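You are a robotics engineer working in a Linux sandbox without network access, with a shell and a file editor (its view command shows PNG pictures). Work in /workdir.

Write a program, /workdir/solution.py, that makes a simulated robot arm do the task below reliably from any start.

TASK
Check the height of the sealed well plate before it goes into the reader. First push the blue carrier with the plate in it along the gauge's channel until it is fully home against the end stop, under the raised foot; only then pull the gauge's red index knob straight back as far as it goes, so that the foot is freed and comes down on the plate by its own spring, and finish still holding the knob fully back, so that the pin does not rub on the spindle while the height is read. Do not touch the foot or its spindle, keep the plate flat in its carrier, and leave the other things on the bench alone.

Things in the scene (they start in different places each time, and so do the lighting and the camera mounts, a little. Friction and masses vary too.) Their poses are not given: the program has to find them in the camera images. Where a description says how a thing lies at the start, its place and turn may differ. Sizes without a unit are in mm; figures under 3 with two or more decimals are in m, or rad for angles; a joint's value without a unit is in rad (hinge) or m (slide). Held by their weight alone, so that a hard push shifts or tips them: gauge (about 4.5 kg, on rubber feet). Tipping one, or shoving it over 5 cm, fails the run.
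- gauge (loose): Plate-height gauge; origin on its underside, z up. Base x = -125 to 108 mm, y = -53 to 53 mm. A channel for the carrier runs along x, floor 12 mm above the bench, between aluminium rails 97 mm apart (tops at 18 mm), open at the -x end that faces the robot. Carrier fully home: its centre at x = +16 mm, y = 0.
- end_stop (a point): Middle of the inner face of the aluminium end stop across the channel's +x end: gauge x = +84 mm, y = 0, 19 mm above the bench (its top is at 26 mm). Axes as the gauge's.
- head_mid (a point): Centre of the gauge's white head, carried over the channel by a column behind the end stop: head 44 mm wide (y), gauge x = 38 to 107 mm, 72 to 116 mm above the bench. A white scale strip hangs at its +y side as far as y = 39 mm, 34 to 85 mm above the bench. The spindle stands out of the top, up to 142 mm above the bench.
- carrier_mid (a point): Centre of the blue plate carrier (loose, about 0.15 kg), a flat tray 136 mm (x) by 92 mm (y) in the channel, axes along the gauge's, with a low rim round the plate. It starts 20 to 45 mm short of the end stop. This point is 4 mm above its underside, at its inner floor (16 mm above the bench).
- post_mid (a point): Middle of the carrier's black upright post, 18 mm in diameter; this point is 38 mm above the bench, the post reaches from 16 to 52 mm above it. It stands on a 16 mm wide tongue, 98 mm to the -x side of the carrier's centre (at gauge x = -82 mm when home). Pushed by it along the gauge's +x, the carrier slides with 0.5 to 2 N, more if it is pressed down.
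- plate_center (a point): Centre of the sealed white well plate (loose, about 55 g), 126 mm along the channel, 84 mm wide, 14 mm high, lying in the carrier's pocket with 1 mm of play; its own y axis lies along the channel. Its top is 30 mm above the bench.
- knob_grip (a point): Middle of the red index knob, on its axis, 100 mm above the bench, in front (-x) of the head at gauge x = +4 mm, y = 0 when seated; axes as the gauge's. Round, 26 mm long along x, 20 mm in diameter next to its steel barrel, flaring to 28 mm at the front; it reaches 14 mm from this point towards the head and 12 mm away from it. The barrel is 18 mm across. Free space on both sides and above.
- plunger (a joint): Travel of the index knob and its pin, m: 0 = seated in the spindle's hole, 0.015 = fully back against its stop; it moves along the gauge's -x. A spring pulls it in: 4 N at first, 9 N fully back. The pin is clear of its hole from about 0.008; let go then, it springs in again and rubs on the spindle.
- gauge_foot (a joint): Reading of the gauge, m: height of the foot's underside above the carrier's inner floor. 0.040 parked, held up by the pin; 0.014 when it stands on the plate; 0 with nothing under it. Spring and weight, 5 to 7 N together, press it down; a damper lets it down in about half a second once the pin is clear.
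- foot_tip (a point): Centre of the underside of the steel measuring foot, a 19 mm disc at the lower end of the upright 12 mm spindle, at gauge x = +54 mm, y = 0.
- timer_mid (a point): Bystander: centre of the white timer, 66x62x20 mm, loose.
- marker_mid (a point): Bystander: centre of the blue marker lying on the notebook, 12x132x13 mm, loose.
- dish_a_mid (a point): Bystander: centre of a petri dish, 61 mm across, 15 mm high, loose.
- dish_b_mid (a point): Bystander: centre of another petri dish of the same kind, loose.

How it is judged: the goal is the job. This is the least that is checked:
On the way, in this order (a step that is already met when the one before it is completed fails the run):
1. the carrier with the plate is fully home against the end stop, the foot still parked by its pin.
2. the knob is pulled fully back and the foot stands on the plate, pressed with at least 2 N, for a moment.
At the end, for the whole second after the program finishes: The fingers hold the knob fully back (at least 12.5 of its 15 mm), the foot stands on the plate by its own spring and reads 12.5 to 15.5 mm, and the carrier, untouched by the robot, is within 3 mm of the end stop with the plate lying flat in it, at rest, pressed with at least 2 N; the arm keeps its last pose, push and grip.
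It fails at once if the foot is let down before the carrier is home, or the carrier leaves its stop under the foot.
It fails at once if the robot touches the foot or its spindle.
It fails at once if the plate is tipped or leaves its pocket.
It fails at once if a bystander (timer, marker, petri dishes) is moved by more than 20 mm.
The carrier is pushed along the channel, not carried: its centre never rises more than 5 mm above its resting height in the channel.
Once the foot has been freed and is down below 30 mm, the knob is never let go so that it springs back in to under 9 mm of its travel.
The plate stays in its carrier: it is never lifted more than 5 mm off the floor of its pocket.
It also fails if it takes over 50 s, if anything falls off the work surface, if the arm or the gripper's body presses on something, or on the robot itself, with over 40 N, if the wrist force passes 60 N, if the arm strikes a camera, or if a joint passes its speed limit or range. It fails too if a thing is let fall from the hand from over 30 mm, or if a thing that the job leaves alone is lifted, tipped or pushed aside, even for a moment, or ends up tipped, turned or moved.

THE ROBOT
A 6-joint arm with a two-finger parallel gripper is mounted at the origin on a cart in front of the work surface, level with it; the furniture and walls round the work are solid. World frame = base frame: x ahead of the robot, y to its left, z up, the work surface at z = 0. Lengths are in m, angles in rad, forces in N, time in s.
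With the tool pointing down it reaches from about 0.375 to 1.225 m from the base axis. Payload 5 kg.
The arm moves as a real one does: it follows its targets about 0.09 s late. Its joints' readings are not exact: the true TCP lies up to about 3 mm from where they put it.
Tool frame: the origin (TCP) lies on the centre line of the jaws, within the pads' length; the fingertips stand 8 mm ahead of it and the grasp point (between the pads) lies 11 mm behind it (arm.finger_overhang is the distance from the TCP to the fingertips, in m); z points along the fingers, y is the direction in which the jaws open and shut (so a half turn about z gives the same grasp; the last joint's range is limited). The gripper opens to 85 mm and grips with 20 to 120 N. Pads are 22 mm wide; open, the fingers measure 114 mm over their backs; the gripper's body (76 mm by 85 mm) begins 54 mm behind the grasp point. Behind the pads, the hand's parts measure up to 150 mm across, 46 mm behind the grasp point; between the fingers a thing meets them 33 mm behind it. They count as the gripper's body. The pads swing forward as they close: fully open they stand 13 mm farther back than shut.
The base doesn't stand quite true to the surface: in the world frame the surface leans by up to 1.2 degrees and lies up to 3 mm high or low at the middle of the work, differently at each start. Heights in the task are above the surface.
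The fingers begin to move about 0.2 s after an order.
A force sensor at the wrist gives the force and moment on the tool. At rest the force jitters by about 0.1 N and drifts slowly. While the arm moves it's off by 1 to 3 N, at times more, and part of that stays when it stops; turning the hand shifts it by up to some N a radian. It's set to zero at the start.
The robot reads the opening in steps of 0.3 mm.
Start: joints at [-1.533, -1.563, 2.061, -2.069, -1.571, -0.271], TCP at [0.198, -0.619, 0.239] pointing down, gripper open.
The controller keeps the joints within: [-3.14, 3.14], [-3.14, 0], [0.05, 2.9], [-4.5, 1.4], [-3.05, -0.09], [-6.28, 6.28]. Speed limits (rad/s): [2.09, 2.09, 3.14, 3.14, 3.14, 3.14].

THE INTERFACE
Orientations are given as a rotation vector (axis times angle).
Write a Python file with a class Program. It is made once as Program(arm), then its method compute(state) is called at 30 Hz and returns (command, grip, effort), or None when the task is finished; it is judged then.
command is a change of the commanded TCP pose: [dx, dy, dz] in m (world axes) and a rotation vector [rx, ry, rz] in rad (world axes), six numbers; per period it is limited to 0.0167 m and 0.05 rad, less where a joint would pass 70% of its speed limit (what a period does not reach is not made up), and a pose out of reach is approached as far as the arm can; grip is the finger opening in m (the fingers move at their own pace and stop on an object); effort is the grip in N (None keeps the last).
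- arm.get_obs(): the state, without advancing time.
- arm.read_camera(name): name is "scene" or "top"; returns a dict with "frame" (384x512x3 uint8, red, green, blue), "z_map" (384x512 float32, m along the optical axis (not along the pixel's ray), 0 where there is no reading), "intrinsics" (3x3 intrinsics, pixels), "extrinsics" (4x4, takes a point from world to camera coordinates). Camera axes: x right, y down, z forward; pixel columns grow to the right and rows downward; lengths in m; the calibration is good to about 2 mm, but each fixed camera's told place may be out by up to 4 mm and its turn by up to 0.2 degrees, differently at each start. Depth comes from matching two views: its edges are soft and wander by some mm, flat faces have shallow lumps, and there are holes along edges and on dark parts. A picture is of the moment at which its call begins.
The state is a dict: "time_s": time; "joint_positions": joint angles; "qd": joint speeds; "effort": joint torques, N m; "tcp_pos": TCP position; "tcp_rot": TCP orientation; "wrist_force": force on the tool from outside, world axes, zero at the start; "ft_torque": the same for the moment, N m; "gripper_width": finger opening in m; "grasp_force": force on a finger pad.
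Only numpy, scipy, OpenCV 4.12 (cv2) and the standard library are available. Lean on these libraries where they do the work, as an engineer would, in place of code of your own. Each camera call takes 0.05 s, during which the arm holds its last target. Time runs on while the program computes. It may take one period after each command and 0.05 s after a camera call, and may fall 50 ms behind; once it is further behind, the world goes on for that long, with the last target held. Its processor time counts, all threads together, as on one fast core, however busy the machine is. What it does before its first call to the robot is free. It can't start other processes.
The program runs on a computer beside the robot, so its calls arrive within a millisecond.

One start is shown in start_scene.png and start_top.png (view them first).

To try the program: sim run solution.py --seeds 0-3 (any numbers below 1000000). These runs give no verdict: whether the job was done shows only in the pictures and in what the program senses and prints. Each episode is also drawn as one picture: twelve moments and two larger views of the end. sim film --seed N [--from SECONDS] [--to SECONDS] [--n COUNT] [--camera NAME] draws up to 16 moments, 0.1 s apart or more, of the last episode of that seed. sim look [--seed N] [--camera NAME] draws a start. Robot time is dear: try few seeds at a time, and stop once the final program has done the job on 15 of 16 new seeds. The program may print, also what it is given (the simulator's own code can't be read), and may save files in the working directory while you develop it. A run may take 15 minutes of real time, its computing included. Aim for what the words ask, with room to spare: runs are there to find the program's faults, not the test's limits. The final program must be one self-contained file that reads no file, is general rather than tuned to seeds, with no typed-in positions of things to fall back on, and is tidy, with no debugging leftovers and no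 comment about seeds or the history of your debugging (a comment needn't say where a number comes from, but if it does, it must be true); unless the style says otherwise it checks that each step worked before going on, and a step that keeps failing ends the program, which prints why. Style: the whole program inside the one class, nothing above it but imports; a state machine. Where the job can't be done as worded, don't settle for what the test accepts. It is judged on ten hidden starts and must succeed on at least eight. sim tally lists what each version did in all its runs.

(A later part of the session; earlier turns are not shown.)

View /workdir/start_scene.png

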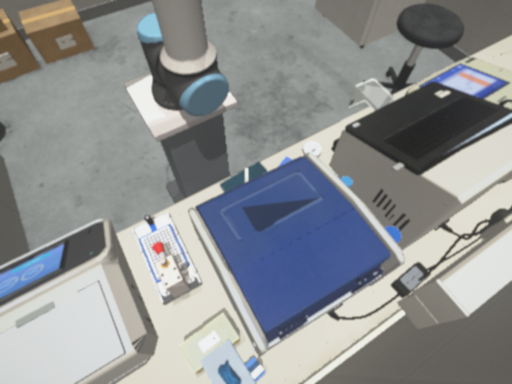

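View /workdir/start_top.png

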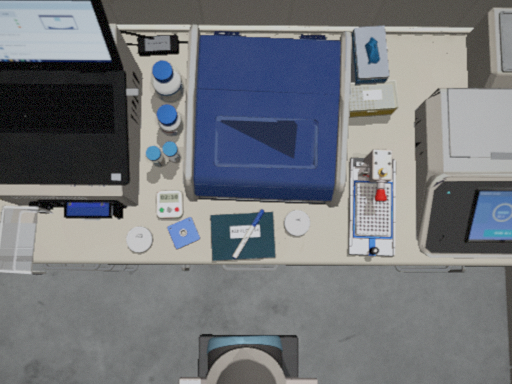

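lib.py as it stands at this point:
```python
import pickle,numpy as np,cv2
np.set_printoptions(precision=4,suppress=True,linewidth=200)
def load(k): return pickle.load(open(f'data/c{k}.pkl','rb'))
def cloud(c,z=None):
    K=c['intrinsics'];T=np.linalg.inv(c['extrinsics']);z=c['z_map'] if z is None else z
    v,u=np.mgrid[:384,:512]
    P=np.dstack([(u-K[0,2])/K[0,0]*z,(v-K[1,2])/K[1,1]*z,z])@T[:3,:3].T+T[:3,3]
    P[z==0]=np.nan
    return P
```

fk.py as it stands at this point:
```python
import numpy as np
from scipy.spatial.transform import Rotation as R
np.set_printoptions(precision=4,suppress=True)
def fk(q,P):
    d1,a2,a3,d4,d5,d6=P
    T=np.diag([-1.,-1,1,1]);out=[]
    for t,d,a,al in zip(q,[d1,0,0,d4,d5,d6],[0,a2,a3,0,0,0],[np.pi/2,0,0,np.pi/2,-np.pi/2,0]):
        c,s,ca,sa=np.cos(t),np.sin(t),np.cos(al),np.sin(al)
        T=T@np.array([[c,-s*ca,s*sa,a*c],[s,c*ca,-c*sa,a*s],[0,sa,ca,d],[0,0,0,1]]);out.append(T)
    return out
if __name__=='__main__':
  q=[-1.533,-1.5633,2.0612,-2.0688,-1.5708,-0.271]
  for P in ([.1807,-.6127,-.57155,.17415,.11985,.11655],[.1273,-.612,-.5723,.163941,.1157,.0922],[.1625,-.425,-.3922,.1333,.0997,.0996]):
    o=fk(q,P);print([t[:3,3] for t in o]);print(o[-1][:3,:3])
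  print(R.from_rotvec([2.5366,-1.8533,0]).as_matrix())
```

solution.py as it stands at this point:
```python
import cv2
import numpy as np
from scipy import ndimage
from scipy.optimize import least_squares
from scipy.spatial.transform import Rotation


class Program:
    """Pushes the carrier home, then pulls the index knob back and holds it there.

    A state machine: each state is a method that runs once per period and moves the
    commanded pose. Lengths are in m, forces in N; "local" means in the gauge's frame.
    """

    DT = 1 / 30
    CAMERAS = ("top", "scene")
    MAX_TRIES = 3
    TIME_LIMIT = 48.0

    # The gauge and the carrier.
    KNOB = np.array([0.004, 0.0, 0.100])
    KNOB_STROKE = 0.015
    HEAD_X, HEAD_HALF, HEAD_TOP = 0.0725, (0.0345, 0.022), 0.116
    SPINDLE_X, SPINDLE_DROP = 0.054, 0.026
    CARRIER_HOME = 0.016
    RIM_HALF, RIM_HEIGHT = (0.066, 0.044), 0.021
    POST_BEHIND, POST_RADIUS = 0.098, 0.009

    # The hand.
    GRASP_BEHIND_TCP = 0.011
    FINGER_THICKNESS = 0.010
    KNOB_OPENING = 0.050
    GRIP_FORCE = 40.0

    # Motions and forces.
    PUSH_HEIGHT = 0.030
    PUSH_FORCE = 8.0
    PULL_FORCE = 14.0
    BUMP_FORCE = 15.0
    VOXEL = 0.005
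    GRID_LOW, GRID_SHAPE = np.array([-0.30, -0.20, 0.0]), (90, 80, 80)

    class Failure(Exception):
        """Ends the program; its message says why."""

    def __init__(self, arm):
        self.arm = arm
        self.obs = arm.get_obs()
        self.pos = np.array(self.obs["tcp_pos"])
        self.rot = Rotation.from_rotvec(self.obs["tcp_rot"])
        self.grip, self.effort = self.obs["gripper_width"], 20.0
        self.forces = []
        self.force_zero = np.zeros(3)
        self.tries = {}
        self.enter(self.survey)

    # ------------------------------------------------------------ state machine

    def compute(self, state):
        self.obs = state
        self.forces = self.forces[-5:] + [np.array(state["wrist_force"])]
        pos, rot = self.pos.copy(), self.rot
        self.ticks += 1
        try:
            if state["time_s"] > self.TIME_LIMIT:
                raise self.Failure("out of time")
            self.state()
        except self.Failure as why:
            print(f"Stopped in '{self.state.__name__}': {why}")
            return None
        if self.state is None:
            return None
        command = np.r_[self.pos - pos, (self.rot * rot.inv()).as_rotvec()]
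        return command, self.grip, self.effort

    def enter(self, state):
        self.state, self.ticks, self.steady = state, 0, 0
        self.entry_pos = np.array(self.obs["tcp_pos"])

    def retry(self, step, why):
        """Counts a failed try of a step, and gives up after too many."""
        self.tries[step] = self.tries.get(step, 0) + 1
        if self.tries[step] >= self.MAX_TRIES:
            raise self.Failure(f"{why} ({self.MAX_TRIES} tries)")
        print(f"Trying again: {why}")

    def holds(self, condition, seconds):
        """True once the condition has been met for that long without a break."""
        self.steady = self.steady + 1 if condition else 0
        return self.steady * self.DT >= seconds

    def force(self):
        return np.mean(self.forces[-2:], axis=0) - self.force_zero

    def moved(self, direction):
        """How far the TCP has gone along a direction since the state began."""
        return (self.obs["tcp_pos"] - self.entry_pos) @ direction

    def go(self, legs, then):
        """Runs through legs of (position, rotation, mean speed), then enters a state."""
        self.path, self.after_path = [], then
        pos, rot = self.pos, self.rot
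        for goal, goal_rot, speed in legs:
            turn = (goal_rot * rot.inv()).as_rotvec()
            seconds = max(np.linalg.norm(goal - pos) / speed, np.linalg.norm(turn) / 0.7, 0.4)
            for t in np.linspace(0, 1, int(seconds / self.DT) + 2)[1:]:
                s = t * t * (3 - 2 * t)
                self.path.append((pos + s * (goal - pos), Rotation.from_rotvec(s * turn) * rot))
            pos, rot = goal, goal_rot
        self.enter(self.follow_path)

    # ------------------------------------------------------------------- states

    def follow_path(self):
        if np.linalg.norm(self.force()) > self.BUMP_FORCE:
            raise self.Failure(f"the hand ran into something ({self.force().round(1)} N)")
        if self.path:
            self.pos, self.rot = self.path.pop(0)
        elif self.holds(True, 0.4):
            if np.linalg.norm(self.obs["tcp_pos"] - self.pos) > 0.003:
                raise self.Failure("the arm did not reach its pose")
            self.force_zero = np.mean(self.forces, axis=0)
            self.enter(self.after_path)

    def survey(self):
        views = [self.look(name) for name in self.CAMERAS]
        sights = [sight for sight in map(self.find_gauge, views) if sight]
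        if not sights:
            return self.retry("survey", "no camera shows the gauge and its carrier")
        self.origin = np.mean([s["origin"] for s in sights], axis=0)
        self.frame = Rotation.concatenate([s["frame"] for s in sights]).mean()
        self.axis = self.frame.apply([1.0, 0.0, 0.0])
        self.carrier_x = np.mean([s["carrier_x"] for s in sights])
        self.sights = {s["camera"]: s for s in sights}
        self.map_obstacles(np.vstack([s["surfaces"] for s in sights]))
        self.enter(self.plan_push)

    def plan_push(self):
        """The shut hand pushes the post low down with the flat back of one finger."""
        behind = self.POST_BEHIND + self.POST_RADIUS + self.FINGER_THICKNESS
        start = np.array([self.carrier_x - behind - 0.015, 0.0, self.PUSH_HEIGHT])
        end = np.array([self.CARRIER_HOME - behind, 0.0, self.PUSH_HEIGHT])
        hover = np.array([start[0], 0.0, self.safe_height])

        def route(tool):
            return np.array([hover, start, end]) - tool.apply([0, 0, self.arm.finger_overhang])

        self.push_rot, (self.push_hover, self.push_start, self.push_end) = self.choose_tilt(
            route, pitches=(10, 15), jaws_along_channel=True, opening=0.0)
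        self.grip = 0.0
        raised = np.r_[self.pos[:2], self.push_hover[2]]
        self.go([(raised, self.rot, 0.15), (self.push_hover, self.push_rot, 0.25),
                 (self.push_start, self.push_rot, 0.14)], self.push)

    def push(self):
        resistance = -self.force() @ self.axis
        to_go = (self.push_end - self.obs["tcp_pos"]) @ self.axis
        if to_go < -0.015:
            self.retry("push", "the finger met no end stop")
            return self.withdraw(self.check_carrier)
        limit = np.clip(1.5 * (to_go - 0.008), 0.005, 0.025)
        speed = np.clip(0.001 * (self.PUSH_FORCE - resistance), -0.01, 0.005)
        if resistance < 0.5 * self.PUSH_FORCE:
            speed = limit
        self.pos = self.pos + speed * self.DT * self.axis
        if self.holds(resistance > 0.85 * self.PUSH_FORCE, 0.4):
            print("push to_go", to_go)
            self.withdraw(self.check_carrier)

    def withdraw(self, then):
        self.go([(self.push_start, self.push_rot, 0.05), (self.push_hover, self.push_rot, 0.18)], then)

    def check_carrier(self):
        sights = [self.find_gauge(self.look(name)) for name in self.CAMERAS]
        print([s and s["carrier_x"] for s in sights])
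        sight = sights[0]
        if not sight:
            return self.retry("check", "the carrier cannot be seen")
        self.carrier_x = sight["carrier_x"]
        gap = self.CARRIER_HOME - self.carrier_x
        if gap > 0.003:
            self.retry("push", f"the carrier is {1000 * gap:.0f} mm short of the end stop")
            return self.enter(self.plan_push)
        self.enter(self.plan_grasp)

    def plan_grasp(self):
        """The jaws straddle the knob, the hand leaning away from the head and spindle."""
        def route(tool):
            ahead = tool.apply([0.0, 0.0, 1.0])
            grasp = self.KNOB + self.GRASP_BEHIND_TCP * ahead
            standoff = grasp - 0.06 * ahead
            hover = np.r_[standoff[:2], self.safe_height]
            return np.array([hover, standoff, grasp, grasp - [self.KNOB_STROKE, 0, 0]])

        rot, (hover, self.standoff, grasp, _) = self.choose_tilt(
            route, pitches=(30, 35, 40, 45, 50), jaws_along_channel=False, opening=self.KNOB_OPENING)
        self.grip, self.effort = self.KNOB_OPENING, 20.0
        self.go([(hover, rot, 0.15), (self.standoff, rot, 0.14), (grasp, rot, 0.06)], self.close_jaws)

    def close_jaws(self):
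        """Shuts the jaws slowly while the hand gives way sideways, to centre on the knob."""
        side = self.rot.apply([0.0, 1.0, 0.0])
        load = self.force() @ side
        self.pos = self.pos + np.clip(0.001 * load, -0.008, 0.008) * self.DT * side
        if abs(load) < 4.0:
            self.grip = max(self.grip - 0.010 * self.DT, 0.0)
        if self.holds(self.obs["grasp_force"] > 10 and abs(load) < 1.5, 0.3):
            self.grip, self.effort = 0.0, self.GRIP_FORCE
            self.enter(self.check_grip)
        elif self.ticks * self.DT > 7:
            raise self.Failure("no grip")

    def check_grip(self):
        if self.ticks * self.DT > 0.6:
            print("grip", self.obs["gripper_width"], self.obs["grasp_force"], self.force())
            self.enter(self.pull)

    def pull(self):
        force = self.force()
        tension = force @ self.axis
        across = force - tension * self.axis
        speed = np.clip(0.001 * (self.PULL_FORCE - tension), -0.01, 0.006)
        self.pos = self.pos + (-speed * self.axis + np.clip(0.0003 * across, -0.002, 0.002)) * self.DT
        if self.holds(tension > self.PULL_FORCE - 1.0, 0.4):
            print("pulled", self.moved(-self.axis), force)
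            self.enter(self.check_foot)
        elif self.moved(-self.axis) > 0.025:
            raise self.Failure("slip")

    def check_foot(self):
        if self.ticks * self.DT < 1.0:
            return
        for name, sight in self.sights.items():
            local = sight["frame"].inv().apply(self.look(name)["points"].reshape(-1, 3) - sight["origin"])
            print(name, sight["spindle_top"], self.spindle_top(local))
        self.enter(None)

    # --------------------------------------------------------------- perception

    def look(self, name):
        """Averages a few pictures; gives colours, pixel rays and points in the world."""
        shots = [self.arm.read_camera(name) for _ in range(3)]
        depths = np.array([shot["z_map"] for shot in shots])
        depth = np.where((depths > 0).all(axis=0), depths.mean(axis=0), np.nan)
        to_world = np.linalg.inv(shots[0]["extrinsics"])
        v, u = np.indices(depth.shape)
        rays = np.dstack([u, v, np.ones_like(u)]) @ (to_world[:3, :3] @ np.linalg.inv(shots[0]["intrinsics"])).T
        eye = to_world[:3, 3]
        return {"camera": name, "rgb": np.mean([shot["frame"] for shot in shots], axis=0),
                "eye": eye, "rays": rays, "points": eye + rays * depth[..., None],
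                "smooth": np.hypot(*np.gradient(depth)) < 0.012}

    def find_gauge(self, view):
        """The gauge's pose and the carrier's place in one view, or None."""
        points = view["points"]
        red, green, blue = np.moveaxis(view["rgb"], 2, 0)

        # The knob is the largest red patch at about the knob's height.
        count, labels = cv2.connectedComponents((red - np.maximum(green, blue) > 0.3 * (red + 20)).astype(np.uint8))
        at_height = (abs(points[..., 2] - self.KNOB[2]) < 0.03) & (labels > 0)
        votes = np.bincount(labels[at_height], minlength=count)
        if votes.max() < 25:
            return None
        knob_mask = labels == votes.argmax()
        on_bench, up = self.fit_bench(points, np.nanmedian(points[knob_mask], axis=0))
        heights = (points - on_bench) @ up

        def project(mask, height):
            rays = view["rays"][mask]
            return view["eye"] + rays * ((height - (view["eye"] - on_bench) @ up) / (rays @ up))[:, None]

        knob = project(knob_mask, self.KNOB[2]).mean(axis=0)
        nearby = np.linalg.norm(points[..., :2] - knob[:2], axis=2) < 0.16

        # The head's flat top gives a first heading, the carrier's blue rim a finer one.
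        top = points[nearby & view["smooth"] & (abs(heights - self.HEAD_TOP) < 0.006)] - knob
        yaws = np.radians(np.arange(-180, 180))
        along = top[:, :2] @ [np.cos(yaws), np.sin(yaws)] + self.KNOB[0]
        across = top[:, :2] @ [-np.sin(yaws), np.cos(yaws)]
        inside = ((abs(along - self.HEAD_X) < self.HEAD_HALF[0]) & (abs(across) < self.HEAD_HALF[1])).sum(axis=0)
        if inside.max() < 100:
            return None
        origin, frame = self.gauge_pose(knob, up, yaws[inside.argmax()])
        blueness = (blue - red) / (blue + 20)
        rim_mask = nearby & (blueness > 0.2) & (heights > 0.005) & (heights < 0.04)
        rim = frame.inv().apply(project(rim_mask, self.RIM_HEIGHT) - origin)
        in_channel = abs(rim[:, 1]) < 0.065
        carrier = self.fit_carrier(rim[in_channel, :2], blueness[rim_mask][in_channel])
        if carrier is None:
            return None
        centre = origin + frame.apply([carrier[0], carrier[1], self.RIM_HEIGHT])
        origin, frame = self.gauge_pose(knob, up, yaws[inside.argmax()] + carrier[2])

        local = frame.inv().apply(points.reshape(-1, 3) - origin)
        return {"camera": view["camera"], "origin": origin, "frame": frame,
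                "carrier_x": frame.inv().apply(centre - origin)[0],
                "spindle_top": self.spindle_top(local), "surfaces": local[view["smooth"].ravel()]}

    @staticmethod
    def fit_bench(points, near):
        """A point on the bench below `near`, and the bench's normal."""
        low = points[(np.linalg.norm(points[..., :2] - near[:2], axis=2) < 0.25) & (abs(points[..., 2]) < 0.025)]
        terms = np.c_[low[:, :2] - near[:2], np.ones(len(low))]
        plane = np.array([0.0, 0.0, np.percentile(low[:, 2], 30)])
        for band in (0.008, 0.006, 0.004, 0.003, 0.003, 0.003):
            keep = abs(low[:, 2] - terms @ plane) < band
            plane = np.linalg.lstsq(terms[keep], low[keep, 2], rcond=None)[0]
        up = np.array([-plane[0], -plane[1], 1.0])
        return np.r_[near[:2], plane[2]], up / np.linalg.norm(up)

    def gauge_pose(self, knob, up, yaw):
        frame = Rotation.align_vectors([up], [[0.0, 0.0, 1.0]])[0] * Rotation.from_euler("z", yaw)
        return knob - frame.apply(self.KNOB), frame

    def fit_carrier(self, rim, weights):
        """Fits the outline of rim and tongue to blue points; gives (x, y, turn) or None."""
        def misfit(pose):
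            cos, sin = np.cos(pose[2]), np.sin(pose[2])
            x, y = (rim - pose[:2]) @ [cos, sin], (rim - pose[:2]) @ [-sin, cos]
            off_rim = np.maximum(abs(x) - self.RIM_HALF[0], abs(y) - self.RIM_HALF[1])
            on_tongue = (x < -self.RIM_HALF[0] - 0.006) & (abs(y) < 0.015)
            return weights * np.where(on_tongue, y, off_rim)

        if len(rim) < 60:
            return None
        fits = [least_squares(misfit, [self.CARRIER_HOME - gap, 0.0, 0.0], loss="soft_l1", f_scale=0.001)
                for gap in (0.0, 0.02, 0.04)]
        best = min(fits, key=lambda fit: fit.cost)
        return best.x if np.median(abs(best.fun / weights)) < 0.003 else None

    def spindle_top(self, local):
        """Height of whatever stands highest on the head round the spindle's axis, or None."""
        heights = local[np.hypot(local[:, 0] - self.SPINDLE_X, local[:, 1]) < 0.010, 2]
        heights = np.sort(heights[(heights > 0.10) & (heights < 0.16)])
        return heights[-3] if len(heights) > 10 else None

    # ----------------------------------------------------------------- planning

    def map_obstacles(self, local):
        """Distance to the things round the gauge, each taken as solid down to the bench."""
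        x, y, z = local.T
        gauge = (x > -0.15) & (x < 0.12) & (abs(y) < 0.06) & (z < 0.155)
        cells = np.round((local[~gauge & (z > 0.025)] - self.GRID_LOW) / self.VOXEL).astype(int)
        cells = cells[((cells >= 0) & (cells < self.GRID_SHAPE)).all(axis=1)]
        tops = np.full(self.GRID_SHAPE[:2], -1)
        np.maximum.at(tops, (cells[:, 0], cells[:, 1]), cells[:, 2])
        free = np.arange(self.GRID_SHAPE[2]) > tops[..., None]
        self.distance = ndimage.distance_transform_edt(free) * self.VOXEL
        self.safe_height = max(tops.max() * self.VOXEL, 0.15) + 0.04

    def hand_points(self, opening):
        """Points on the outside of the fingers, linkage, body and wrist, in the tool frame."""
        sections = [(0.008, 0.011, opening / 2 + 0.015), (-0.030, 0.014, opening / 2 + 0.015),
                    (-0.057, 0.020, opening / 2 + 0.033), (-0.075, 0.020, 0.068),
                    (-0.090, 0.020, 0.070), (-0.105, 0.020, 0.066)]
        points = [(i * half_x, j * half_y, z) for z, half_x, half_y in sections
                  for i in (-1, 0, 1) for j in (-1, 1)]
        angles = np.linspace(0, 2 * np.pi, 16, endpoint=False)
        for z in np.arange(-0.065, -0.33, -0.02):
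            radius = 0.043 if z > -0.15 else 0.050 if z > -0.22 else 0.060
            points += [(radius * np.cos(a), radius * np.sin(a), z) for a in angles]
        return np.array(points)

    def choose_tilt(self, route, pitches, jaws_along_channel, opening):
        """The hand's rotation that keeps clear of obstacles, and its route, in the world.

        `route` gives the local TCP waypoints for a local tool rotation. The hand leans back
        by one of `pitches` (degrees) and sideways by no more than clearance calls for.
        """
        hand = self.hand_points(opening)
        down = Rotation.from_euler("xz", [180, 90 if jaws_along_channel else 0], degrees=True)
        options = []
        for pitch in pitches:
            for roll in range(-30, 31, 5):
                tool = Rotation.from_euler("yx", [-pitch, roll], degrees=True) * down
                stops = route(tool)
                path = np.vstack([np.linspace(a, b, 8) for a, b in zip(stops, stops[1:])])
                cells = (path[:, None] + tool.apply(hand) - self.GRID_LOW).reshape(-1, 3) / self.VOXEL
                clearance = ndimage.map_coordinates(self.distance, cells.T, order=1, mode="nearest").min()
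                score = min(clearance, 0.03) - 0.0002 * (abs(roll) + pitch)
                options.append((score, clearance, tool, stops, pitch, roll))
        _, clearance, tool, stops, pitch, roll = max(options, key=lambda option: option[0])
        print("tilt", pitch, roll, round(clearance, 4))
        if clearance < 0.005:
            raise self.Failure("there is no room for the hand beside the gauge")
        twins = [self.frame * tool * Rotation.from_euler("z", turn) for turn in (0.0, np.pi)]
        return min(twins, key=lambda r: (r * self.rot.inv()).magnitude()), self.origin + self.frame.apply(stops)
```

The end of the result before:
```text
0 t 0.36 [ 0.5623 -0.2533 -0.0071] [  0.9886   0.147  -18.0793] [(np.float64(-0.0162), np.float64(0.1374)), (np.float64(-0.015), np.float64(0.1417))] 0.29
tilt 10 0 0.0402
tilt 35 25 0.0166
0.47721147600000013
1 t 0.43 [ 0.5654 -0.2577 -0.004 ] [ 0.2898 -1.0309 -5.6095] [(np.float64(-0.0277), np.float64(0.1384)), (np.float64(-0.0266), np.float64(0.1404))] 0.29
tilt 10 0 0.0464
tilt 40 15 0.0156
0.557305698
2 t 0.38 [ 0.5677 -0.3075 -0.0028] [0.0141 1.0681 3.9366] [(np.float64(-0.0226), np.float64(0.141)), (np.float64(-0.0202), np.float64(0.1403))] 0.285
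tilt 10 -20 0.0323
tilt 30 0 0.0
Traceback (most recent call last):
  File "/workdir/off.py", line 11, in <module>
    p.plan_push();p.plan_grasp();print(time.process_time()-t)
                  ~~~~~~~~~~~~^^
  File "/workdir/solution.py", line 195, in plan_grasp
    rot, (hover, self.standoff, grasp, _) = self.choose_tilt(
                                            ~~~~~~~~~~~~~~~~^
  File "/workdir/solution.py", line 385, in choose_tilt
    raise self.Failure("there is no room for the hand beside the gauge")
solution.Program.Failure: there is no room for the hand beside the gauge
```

```bash
cd /workdir; cat > off2.py <<'E'
from lib import *
import solution,time,sys,itertools
from scipy import ndimage
from scipy.spatial.transform import Rotation
class Arm:
    finger_overhang=0.008
    def __init__(s,d): s.d=d; s.it={n:itertools.cycle(d[n]) for n in('top','scene')}
    def get_obs(s): return s.d['state']
    def read_camera(s,n): return next(s.it[n])
ims=[]
for k in range(6):
    d=load(k);p=solution.Program(Arm(d));p.survey()
    tops=(p.distance==0).sum(2)*5
    im=cv2.applyColorMap(np.clip(tops,0,255).astype(np.uint8),cv2.COLORMAP_TURBO);im[61,40]=255
    ims.append(cv2.resize(im[::-1,::-1],None,fx=6,fy=6,interpolation=0))
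    hand=p.hand_points(0.045);down=Rotation.from_euler('x',180,degrees=True)
    print(k,'roll -30..30')
    for pitch in (0,10,20,30,40,50,60,70):
        row=[]
        for roll in range(-30,31,5):
            tool=Rotation.from_euler("yx", [-pitch, roll], degrees=True) * down
            a=tool.apply([0,0,1.]);g=p.KNOB+0.011*a
            path=np.linspace(g,g-0.06*a,6)
            cells=(path[:,None]+tool.apply(hand)-p.GRID_LOW).reshape(-1,3)/p.VOXEL
            row.append(int(1000*ndimage.map_coordinates(p.distance,cells.T,order=1,mode='nearest').min()))
        print(pitch,row)
cv2.imwrite('pics/all.png',np.vstack([np.hstack(ims[:3]),np.hstack(ims[3:])]))
E
python3 off2.py
```

View /workdir/pics/all.png

```text
0 roll -30..30
0 [0, 0, 0, 0, 0, 0, 0, 5, 9, 0, 0, 0, 0]
10 [0, 0, 0, 0, 0, 0, 0, 0, 3, 9, 0, 0, 0]
20 [0, 0, 0, 0, 0, 0, 0, 0, 3, 8, 10, 3, 0]
30 [0, 0, 0, 0, 0, 0, 0, 0, 2, 8, 14, 12, 5]
40 [0, 0, 0, 0, 0, 0, 0, 0, 1, 7, 13, 18, 16]
50 [0, 0, 0, 0, 0, 0, 0, 0, 2, 7, 11, 15, 19]
60 [0, 0, 0, 0, 0, 0, 1, 1, 3, 8, 9, 12, 14]
70 [0, 0, 0, 0, 0, 1, 4, 4, 5, 6, 7, 8, 10]
1 roll -30..30
0 [0, 0, 0, 0, 0, 0, 0, 2, 9, 1, 0, 0, 0]
10 [0, 0, 0, 0, 0, 0, 0, 2, 9, 1, 0, 0, 0]
20 [0, 0, 0, 0, 0, 0, 0, 2, 8, 6, 0, 0, 0]
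30 [0, 0, 0, 0, 0, 0, 0, 2, 9, 9, 2, 0, 0]
40 [0, 0, 0, 0, 0, 0, 0, 3, 9, 15, 9, 2, 0]
50 [0, 0, 0, 0, 0, 5, 6, 7, 11, 15, 16, 11, 5]
60 [0, 0, 0, 0, 0, 1, 5, 9, 14, 16, 19, 20, 17]
70 [2, 2, 3, 4, 5, 7, 8, 10, 14, 17, 19, 21, 22]
2 roll -30..30
0 [0, 0, 5, 0, 0, 0, 0, 0, 0, 0, 0, 0, 0]
10 [0, 2, 1, 0, 0, 0, 0, 0, 0, 0, 0, 0, 0]
20 [6, 5, 0, 0, 0, 0, 0, 0, 0, 0, 0, 0, 0]
30 [8, 2, 0, 0, 0, 0, 0, 0, 0, 0, 0, 0, 0]
40 [4, 0, 0, 0, 0, 0, 0, 0, 0, 0, 0, 0, 0]
50 [0, 0, 0, 0, 0, 0, 0, 0, 0, 0, 0, 0, 0]
60 [0, 0, 0, 0, 0, 0, 0, 0, 0, 0, 0, 0, 0]
70 [0, 0, 0, 0, 0, 0, 0, 0, 0, 0, 0, 0, 0]
3 roll -30..30
0 [0, 0, 0, 0, 0, 0, 0, 5, 8, 0, 0, 0, 0]
10 [0, 0, 0, 0, 0, 0, 0, 1, 8, 6, 0, 0, 0]
20 [0, 0, 0, 0, 0, 0, 0, 1, 7, 13, 8, 2, 0]
30 [0, 0, 0, 0, 0, 0, 0, 0, 5, 11, 16, 10, 4]
40 [0, 0, 0, 0, 0, 0, 0, 1, 6, 9, 13, 19, 15]
50 [0, 0, 0, 0, 0, 0, 0, 0, 2, 8, 12, 15, 19]
60 [0, 0, 0, 0, 0, 0, 0, 1, 3, 7, 9, 12, 14]
70 [0, 0, 0, 0, 0, 2, 2, 1, 4, 5, 6, 8, 10]
4 roll -30..30
0 [0, 0, 0, 0, 0, 0, 0, 0, 0, 0, 0, 0, 0]
10 [0, 0, 0, 0, 0, 0, 0, 0, 0, 2, 8, 1, 0]
20 [0, 0, 0, 0, 0, 0, 0, 0, 0, 0, 6, 9, 1]
30 [0, 0, 0, 0, 0, 0, 0, 0, 0, 1, 6, 11, 10]
40 [0, 0, 0, 0, 0, 0, 0, 0, 1, 2, 7, 11, 11]
50 [0, 0, 0, 0, 0, 0, 0, 0, 1, 4, 9, 11, 12]
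60 [0, 0, 0, 0, 0, 0, 0, 0, 2, 6, 9, 10, 11]
70 [0, 1, 1, 2, 4, 5, 7, 7, 7, 7, 7, 8, 9]
5 roll -30..30
0 [0, 0, 0, 0, 0, 0, 0, 7, 5, 0, 0, 0, 0]
10 [0, 0, 0, 0, 0, 0, 0, 2, 8, 0, 0, 0, 0]
20 [0, 0, 0, 0, 0, 0, 0, 1, 7, 7, 1, 0, 0]
30 [0, 0, 0, 0, 0, 0, 0, 0, 3, 8, 7, 0, 0]
40 [0, 0, 0, 0, 0, 0, 0, 0, 0, 4, 9, 10, 5]
50 [0, 0, 0, 0, 0, 0, 0, 0, 0, 0, 4, 9, 14]
60 [0, 0, 0, 0, 0, 0, 0, 0, 0, 0, 1, 4, 8]
70 [0, 0, 0, 0, 0, 0, 0, 0, 0, 0, 0, 0, 2]
```

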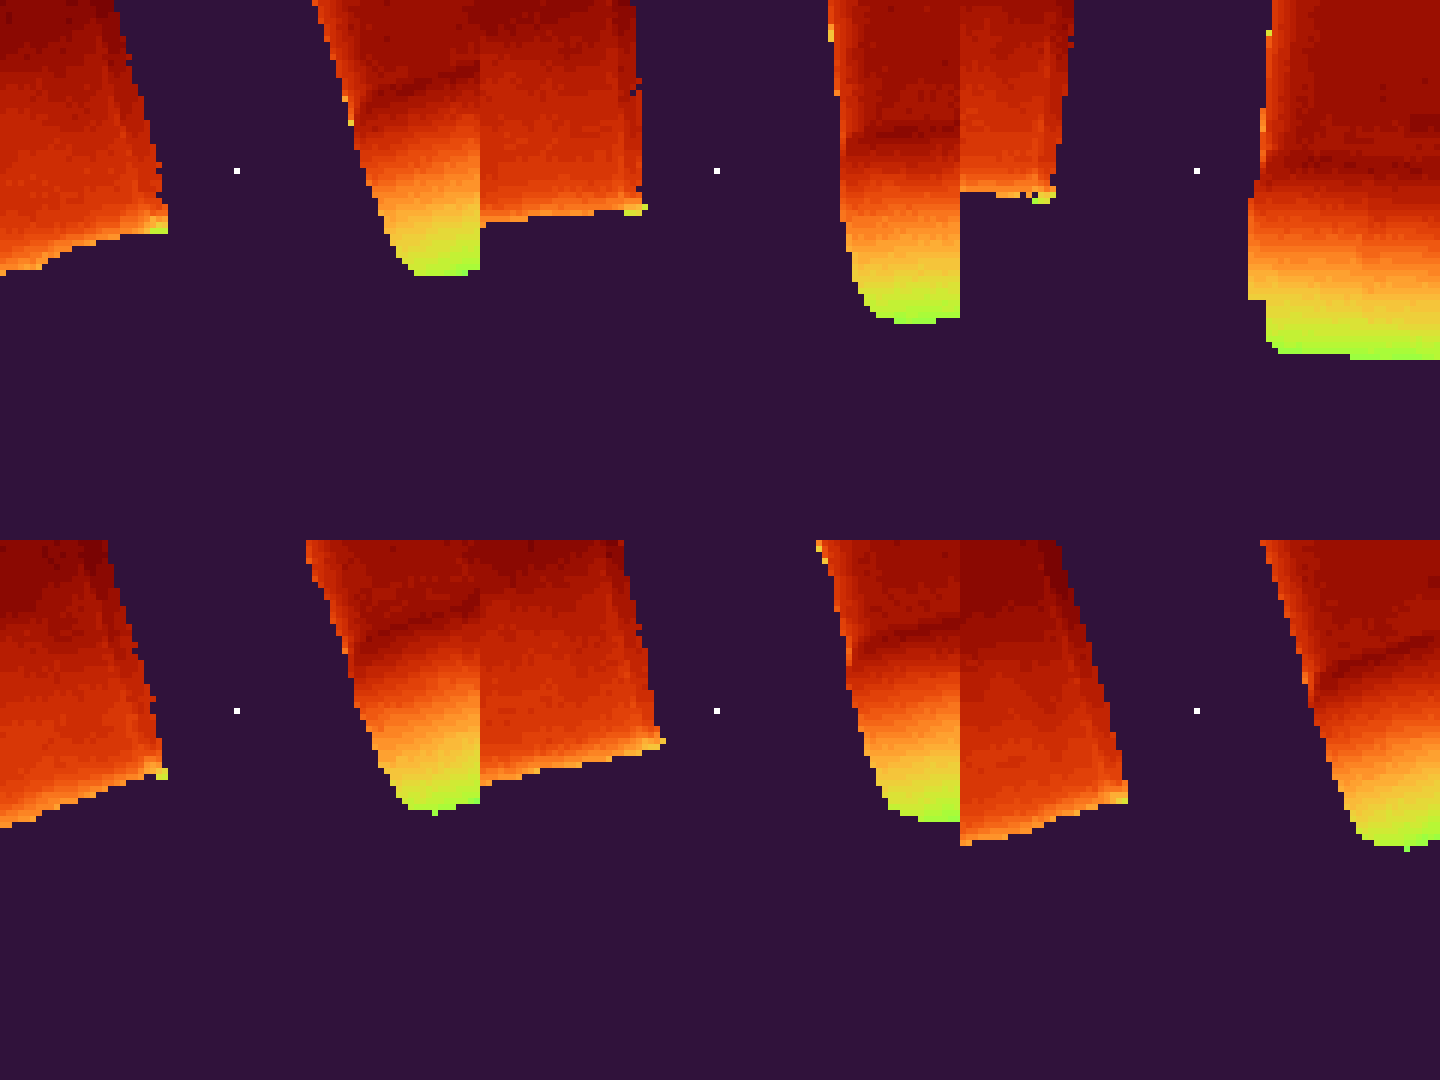

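```bash
cd /workdir; cat > off3.py <<'E'
from lib import *
import solution,itertools
class Arm:
    finger_overhang=0.008
    def __init__(s,d): s.d=d; s.it={n:itertools.cycle(d[n]) for n in('top','scene')}
    def get_obs(s): return s.d['state']
    def read_camera(s,n): return next(s.it[n])
rows=[]
for k in (2,4):
    d=load(k);p=solution.Program(Arm(d));row=[]
    vs=[p.look(n) for n in('top','scene')];ss=[p.find_gauge(v) for v in vs]
    for x0 in(0.02,-0.04,-0.10):
        im=np.full((600,640,3),255,np.uint8)
        for g in range(-160,161,20): cv2.line(im,(320+2*g,0),(320+2*g,600),(220,220,220) if g else (0,0,0))
        for g in range(0,300,20): cv2.line(im,(0,580-2*g),(640,580-2*g),(220,220,220))
        for v,s,col,col2 in zip(vs,ss,[(255,0,0),(0,0,255)],[(255,200,100),(150,200,255)]):
            L=s['frame'].inv().apply(v['points'].reshape(-1,3)-s['origin']);m=abs(L[:,0]-x0)<0.012
            for q,sm in zip(L[m],v['smooth'].ravel()[m]): cv2.circle(im,(int(320-2000*q[1]),int(580-2000*q[2])),2,col if sm else col2,-1)
        row.append(im)
    rows.append(np.hstack(row))
cv2.imwrite('pics/all.png',np.vstack(rows))
d=load(2)
cv2.imwrite('pics/h.png',np.hstack([cv2.resize(d['top'][0]['frame'][80:290,310:512,::-1],None,fx=4,fy=4,interpolation=2),cv2.resize(d['scene'][0]['frame'][174:384,20:260,::-1],None,fx=4,fy=4,interpolation=2)]))
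E
python3 off3.py
```

View /workdir/pics/all.png

View /workdir/pics/h.png

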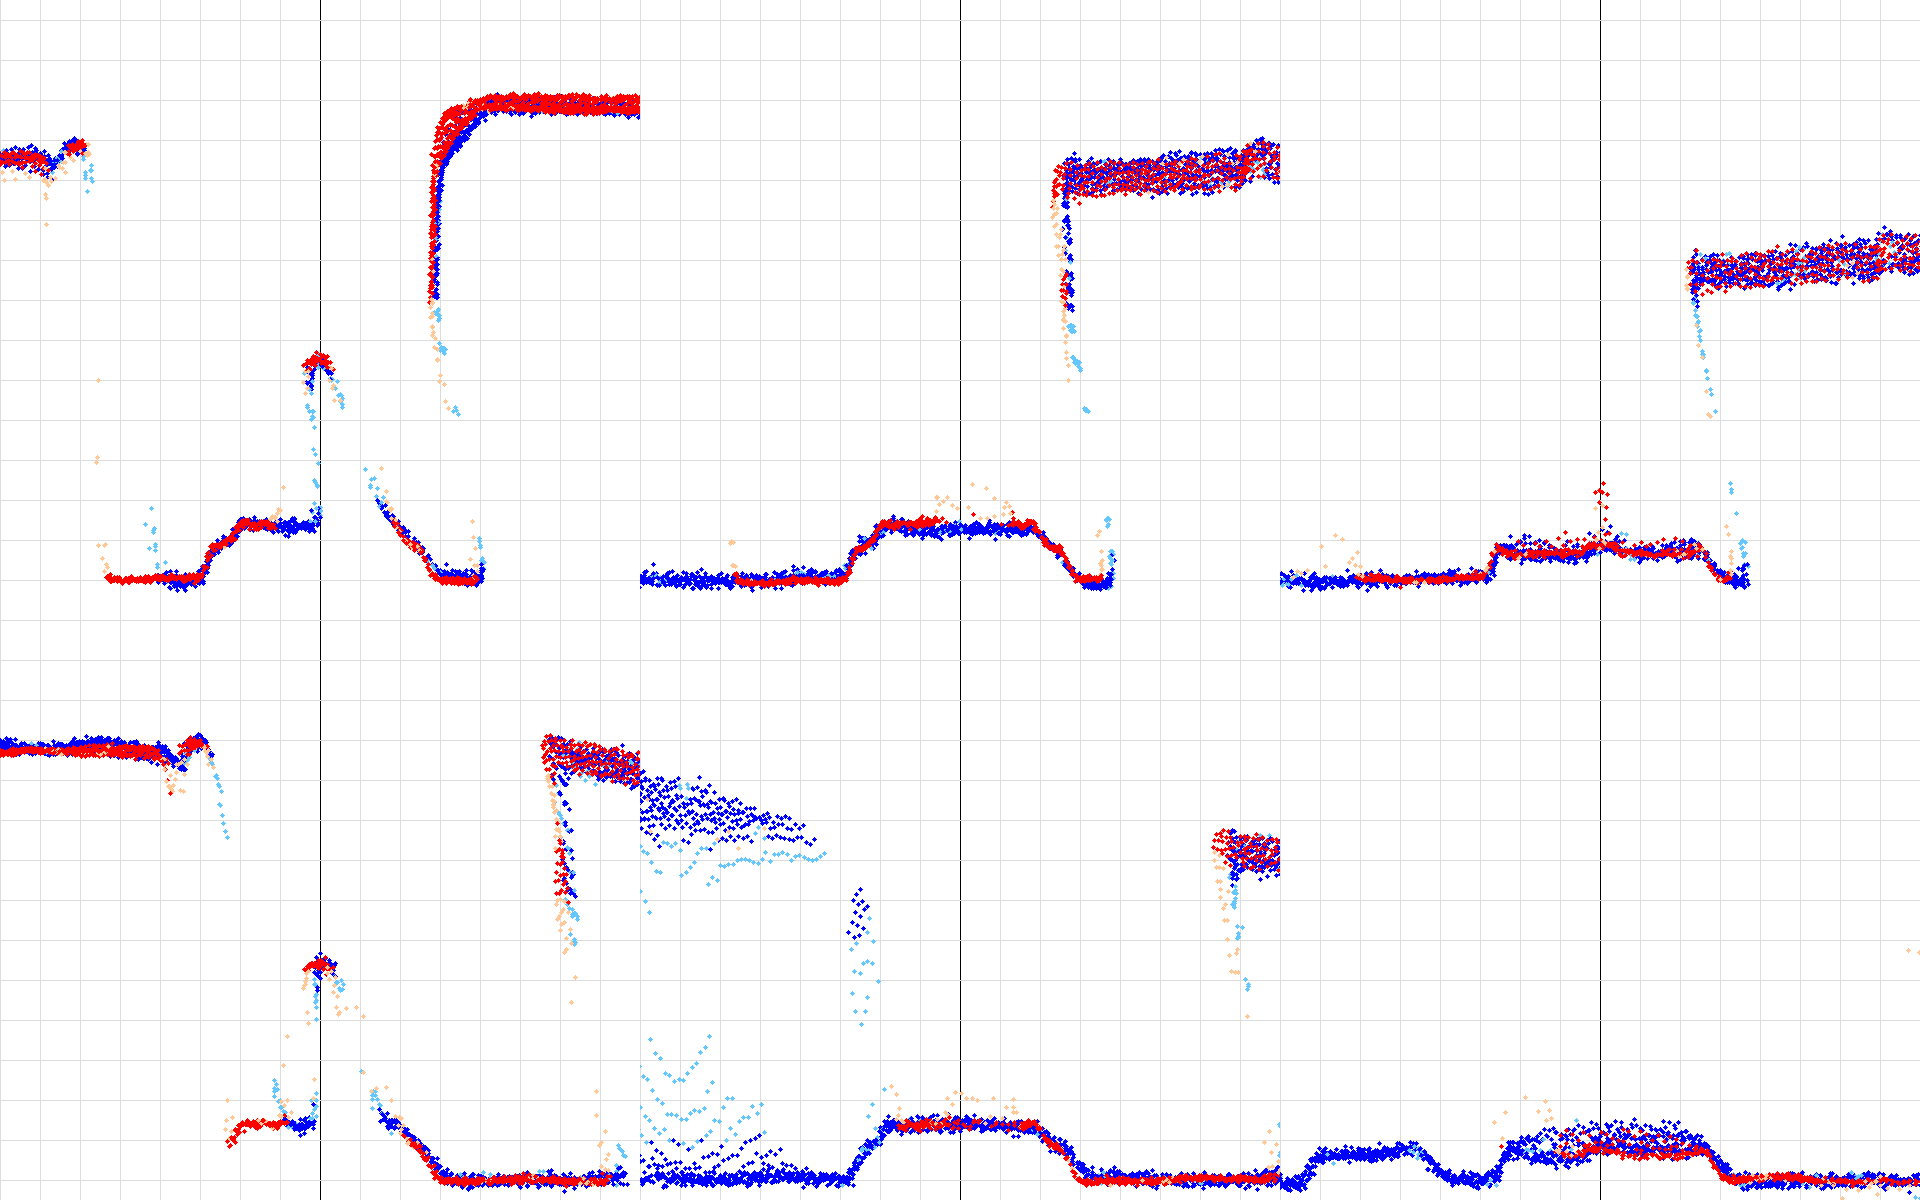

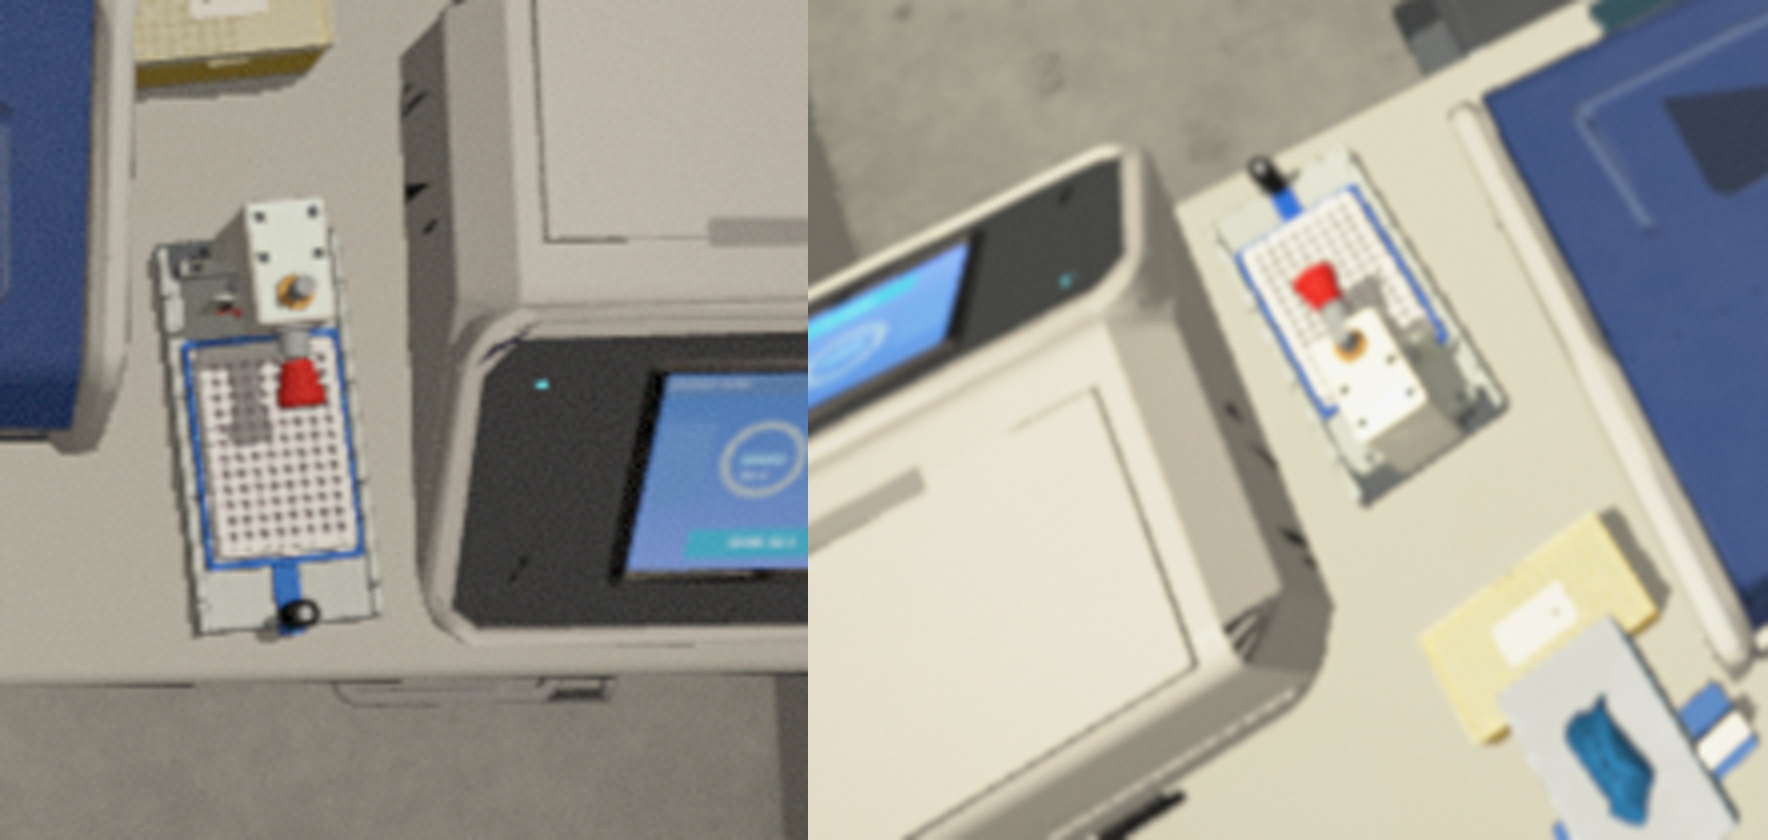

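```bash
cd /workdir; python3 - <<'E'
s=open('solution.py').read()
a=s.index('        sections = [');b=s.index('        angles = np.linspace')
s=s[:a]+'''        half = opening / 2
        outline = np.array([(0.007, 0.011, half + 0.012), (-0.015, 0.011, half + 0.015),
                            (-0.030, 0.014, half + 0.022), (-0.045, 0.014, half + 0.033),
                            (-0.090, 0.014, 0.068), (-0.105, 0.014, 0.055)])
        sections = np.vstack([np.linspace(a, b, 4) for a, b in zip(outline, outline[1:])])
        points = [(i * half_x, j * half_y, z) for z, half_x, half_y in sections
                  for i in (-1, 1) for j in (-1, 1)]
'''+s[b:]
s=s.replace("        free = np.arange","""        head = np.round(([[0.038, -0.022, 0.142], [0.107, 0.039, 0.142]] - self.GRID_LOW) / self.VOXEL).astype(int)
        tops[head[0, 0]:head[1, 0] + 1, head[0, 1]:head[1, 1] + 1] = head[0, 2]
        free = np.arange""")
open('solution.py','w').write(s)
s=open('off2.py').read()
s=s.replace('range(-30,31,5)','range(-60,61,5)').replace('0.045','0.044').replace("print(pitch,row)","print('%2d'%pitch,' '.join('%2d'%r for r in row))").replace("print(k,'roll -30..30')","print(k,' ',' '.join('%2d'%abs(r) for r in range(-60,61,5)))")
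open('off2.py','w').write(s)
E
python3 off2.py
```

```text
0   60 55 50 45 40 35 30 25 20 15 10  5  0  5 10 15 20 25 30 35 40 45 50 55 60
 0  0  0  0  0  0  0  0  0  0  0  0  0  0  4 11  4  0  0  0  0  0  0  0  0  0
10  0  0  0  0  0  0  0  0  0  0  0  0  0  0  6 13  5  0  0  0  0  0  0  0  0
20  0  0  0  0  0  0  0  0  0  0  0  0  0  1  6 12 14  7  0  0  0  0  0  0  0
30  0  0  0  0  0  0  0  0  0  0  0  0  0  0  5 11 15 17  9  3  0  0  0  0  0
40  0  0  0  0  0  0  0  0  0  0  0  0  0  1  6 10 14 16 16 16 13 11  9  4  0
50  0  0  0  0  0  0  0  0  0  0  0  0  0  1  5  8 11 14 15 15 15 15 15 15 15
60  0  0  0  0  0  0  0  0  0  0  0  0  0  2  3  6  8 11 14 14 14 14 14 14 14
70  0  1  0  0  0  0  0  0  0  0  0  0  0  2  3  4  6  8 10 14 15 15 15 15 15
1   60 55 50 45 40 35 30 25 20 15 10  5  0  5 10 15 20 25 30 35 40 45 50 55 60
 0  0  0  0  0  0  0  0  0  0  0  0  0  0  4 11  3  0  0  0  0  0  0  0  0  0
10  0  0  0  0  0  0  0  0  0  0  0  0  0  4 11  6  0  0  0  0  0  0  0  0  0
20  0  0  0  0  0  0  0  0  0  0  0  0  0  5 11 10  0  0  0  0  0  0  0  0  0
30  0  0  0  0  0  0  0  0  0  0  0  0  1  5  9 12  7  0  0  0  0  0  0  0  0
40  0  0  0  0  0  0  0  0  0  0  0  1  2  7  9 12 12  7  2  0  0  0  0  0  0
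50  0  0  0  0  0  0  0  0  0  0  0  0  2  8 10 11 13 14  9  6  3  1  0  0  0
60  1  1  1  0  0  0  0  0  1  1  1  3  5  8 10 11 12 14 14 14 14 14 14 14 13
70  8  8  6  4  3  2  1  1  1  2  3  4  5  7  9 10 11 12 14 15 15 15 15 15 15
2   60 55 50 45 40 35 30 25 20 15 10  5  0  5 10 15 20 25 30 35 40 45 50 55 60
 0  0  0  0  0  0  0  0  0  5  4  0  0  0  0  0  0  0  0  0  0  0  0  0  0  0
10  0  0  0  0  0  0  0  5  5  0  0  0  0  0  0  0  0  0  0  0  0  0  0  0  0
20  0  0  0  2  2  7 10  6  2  0  0  0  0  0  0  0  0  0  0  0  0  0  0  0  0
30  8 13 14 14 13 12  8  4  0  0  0  0  0  0  0  0  0  0  0  0  0  0  0  0  0
40 16 16 16 15 13  9  5  2  0  0  0  0  0  0  0  0  0  0  0  0  0  0  0  0  0
50 15 15 15 13 10  6  2  0  0  0  0  0  0  0  0  0  0  0  0  0  0  0  0  0  0
60 14 14 13  9  6  2  0  0  0  0  0  0  0  0  0  0  0  0  0  0  0  0  0  0  0
70 15 12  8  5  1  0  0  0  0  0  0  0  0  0  0  0  0  0  0  0  0  0  0  0  0
3   60 55 50 45 40 35 30 25 20 15 10  5  0  5 10 15 20 25 30 35 40 45 50 55 60
 0  0  0  0  0  0  0  0  0  0  0  0  0  1  9 11  1  0  0  0  0  0  0  0  0  0
10  0  0  0  0  0  0  0  0  0  0  0  0  0  3 11  9  3  0  0  0  0  0  0  0  0
20  0  0  0  0  0  0  0  0  0  0  0  0  0  3 10 17 13  5  0  0  0  0  0  0  0
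30  0  0  0  0  0  0  0  0  0  0  0  0  0  3 10 15 17 14  8  3  0  0  0  0  0
40  0  0  0  0  0  0  0  0  0  0  0  0  0  2  5 11 15 16 16 16 13 11  9  7  0
50  0  0  0  0  0  0  0  0  0  0  0  0  1  4  5  8 11 15 15 15 15 15 15 15 15
60  0  0  0  0  0  0  0  0  0  0  0  0  0  0  3  5  8 11 14 14 14 14 14 14 14
70  0  0  0  0  0  0  0  0  0  0  0  0  0  1  2  3  5  7 10 13 15 15 15 15 15
4   60 55 50 45 40 35 30 25 20 15 10  5  0  5 10 15 20 25 30 35 40 45 50 55 60
 0  0  0  0  0  0  0  0  0  0  0  0  0  0  0  0  4  3  0  0  0  0  0  0  0  0
10  0  0  0  0  0  0  0  0  0  0  0  0  0  0  0  1  6  3  0  0  0  0  0  0  0
20  0  0  0  0  0  0  0  0  0  0  0  0  0  0  0  0  3  6  4  0  0  0  0  0  0
30  0  0  0  0  0  0  0  0  0  0  0  0  0  0  0  2  4  7 10  9  1  0  0  0  0
40  0  0  0  0  0  0  0  0  0  0  0  0  0  0  0  3  4  6  9 11 14 14 12  6  3
50  0  0  0  0  0  0  0  0  0  0  0  0  0  0  0  3  4  5  7  9 12 15 15 15 15
60  0  0  0  0  0  0  0  0  0  0  0  0  0  0  0  1  3  4  5  7  9 12 14 14 14
70  0  0  0  0  0  0  0  0  0  0  0  0  0  0  0  1  2  3  4  5  6  8 11 14 15
5   60 55 50 45 40 35 30 25 20 15 10  5  0  5 10 15 20 25 30 35 40 45 50 55 60
 0  0  0  0  0  0  0  0  0  0  0  0  0  5 10  5  0  0  0  0  0  0  0  0  0  0
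10  0  0  0  0  0  0  0  0  0  0  0  0  0  6 10  1  0  0  0  0  0  0  0  0  0
20  0  0  0  0  0  0  0  0  0  0  0  0  0  3 10 12  3  0  0  0  0  0  0  0  0
30  0  0  0  0  0  0  0  0  0  0  0  0  0  0  6 12 11  3  0  0  0  0  0  0  0
40  0  0  0  0  0  0  0  0  0  0  0  0  0  0  1  7 13 15  9  3  0  0  0  0  0
50  0  0  0  0  0  0  0  0  0  0  0  0  0  0  0  4  9 15 15 15 15 14 12  9  4
60  0  0  0  0  0  0  0  0  0  0  0  0  0  0  0  2  6 10 14 14 14 14 14 14 14
70  0  0  0  0  0  0  0  0  0  0  0  0  0  0  0  0  3  5  9 12 15 15 15 15 15
```

```bash
cd /workdir; cat > ik.py <<'E'
from fk import *
from scipy.optimize import least_squares
P=[.1807,-.6127,-.57155,.17415,.11985,.11655]
Rt=np.array([[0,1,0],[-1,0,0],[0,0,1.]])
def tcp(q):
    T=fk(q,P)[-1];return T[:3,3]+.1646*T[:3,2],T[:3,:3]@Rt
def ik(p,r,q0):
    f=lambda q:np.r_[tcp(q)[0]-p,0.3*R.from_matrix(tcp(q)[1]@r.T).as_rotvec()]
    return least_squares(f,q0).x
if __name__=='__main__':
  print(tcp([-1.533,-1.5633,2.0612,-2.0688,-1.5708,-0.271]))
  for p,yaw,pitch,roll,j in [((.56,-.245,.1),-13,40,40,0),((.55,-.25,.1),0,45,45,0),((.55,-.25,.1),-20,45,45,0),((.57,-.31,.1),4,35,-45,0),((.55,-.31,.1),8,45,-45,0),((.52,-.31,.29),8,45,-45,0),((.52,-.24,.29),-20,45,45,0),((.41,-.2,.04),-15,15,0,90),((.41,-.2,.29),-15,10,0,90),((.40,-.32,.04),5,10,-20,90)]:
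    r=(R.from_euler('z',yaw,degrees=True)*R.from_euler('yx',[-pitch,roll],degrees=True)*R.from_euler('xz',[180,j],degrees=True)).as_matrix()
    q=ik(np.array(p),r,[-.8,-1.5,2.3,-2.5,-1.57,0]);o=fk(q,P)
    print(p,yaw,pitch,roll,q.round(2),'w1',o[2][:3,3].round(2),o[3][:3,3].round(2),'w2',o[4][:3,3].round(2))
E
python3 ik.py
```

```text
(array([ 0.1977, -0.6196,  0.2393]), array([[ 0.3039, -0.9527,  0.    ],
       [-0.9527, -0.3039, -0.0001],
       [ 0.0001,  0.    , -1.    ]]))
(0.56, -0.245, 0.1) -13 40 40 [-1.13 -1.4   2.55 -2.74 -0.63 -0.63] w1 [ 0.14 -0.31  0.26] [ 0.3  -0.23  0.26] w2 [ 0.35 -0.34  0.26]
(0.55, -0.25, 0.1) 0 45 45 [-1.18 -1.39  2.46 -2.28 -0.56 -1.04] w1 [ 0.15 -0.35  0.28] [ 0.31 -0.29  0.28] w2 [ 0.35 -0.39  0.24]
(0.55, -0.25, 0.1) -20 45 45 [-1.19 -1.31  2.64 -3.11 -0.54 -0.38] w1 [ 0.11 -0.27  0.22] [ 0.27 -0.21  0.22] w2 [ 0.32 -0.31  0.24]
(0.57, -0.31, 0.1) 4 35 -45 [-0.8  -1.13  2.59 -3.99 -1.51 -1.1 ] w1 [ 0.22 -0.23  0.17] [ 0.35 -0.11  0.17] w2 [ 0.4  -0.16  0.26]
(0.55, -0.31, 0.1) 8 45 -45 [-1.   -1.05  2.66 -4.17 -1.12 -1.24] w1 [ 0.15 -0.24  0.14] [ 0.3  -0.14  0.14] w2 [ 0.33 -0.2   0.24]
(0.52, -0.31, 0.29) 8 45 -45 [-1.08 -1.73  2.65 -3.44 -1.06 -1.29] w1 [ 0.12 -0.22  0.33] [ 0.27 -0.14  0.33] w2 [ 0.3  -0.2   0.43]
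(0.52, -0.24, 0.29) -20 45 45 [-1.25 -1.9   2.54 -2.31 -0.53 -0.5 ] w1 [ 0.08 -0.25  0.42] [ 0.25 -0.19  0.42] w2 [ 0.29 -0.3   0.43]
(0.41, -0.2, 0.04) -15 15 0 [-0.96 -1.64  2.72 -2.85 -1.4  -2.25] w1 [ 0.13 -0.19  0.29] [ 0.27 -0.09  0.29] w2 [ 0.34 -0.18  0.31]
(0.41, -0.2, 0.29) -15 10 0 [-0.92 -2.07  2.37 -2.01 -1.46 -2.22] w1 [ 0.15 -0.2   0.55] [ 0.29 -0.09  0.55] w2 [ 0.36 -0.19  0.57]
(0.4, -0.32, 0.04) 5 10 -20 [-1.03 -1.47  2.68 -3.17 -1.56 -2.71] w1 [ 0.14 -0.23  0.25] [ 0.29 -0.14  0.25] w2 [ 0.34 -0.23  0.3 ]
```

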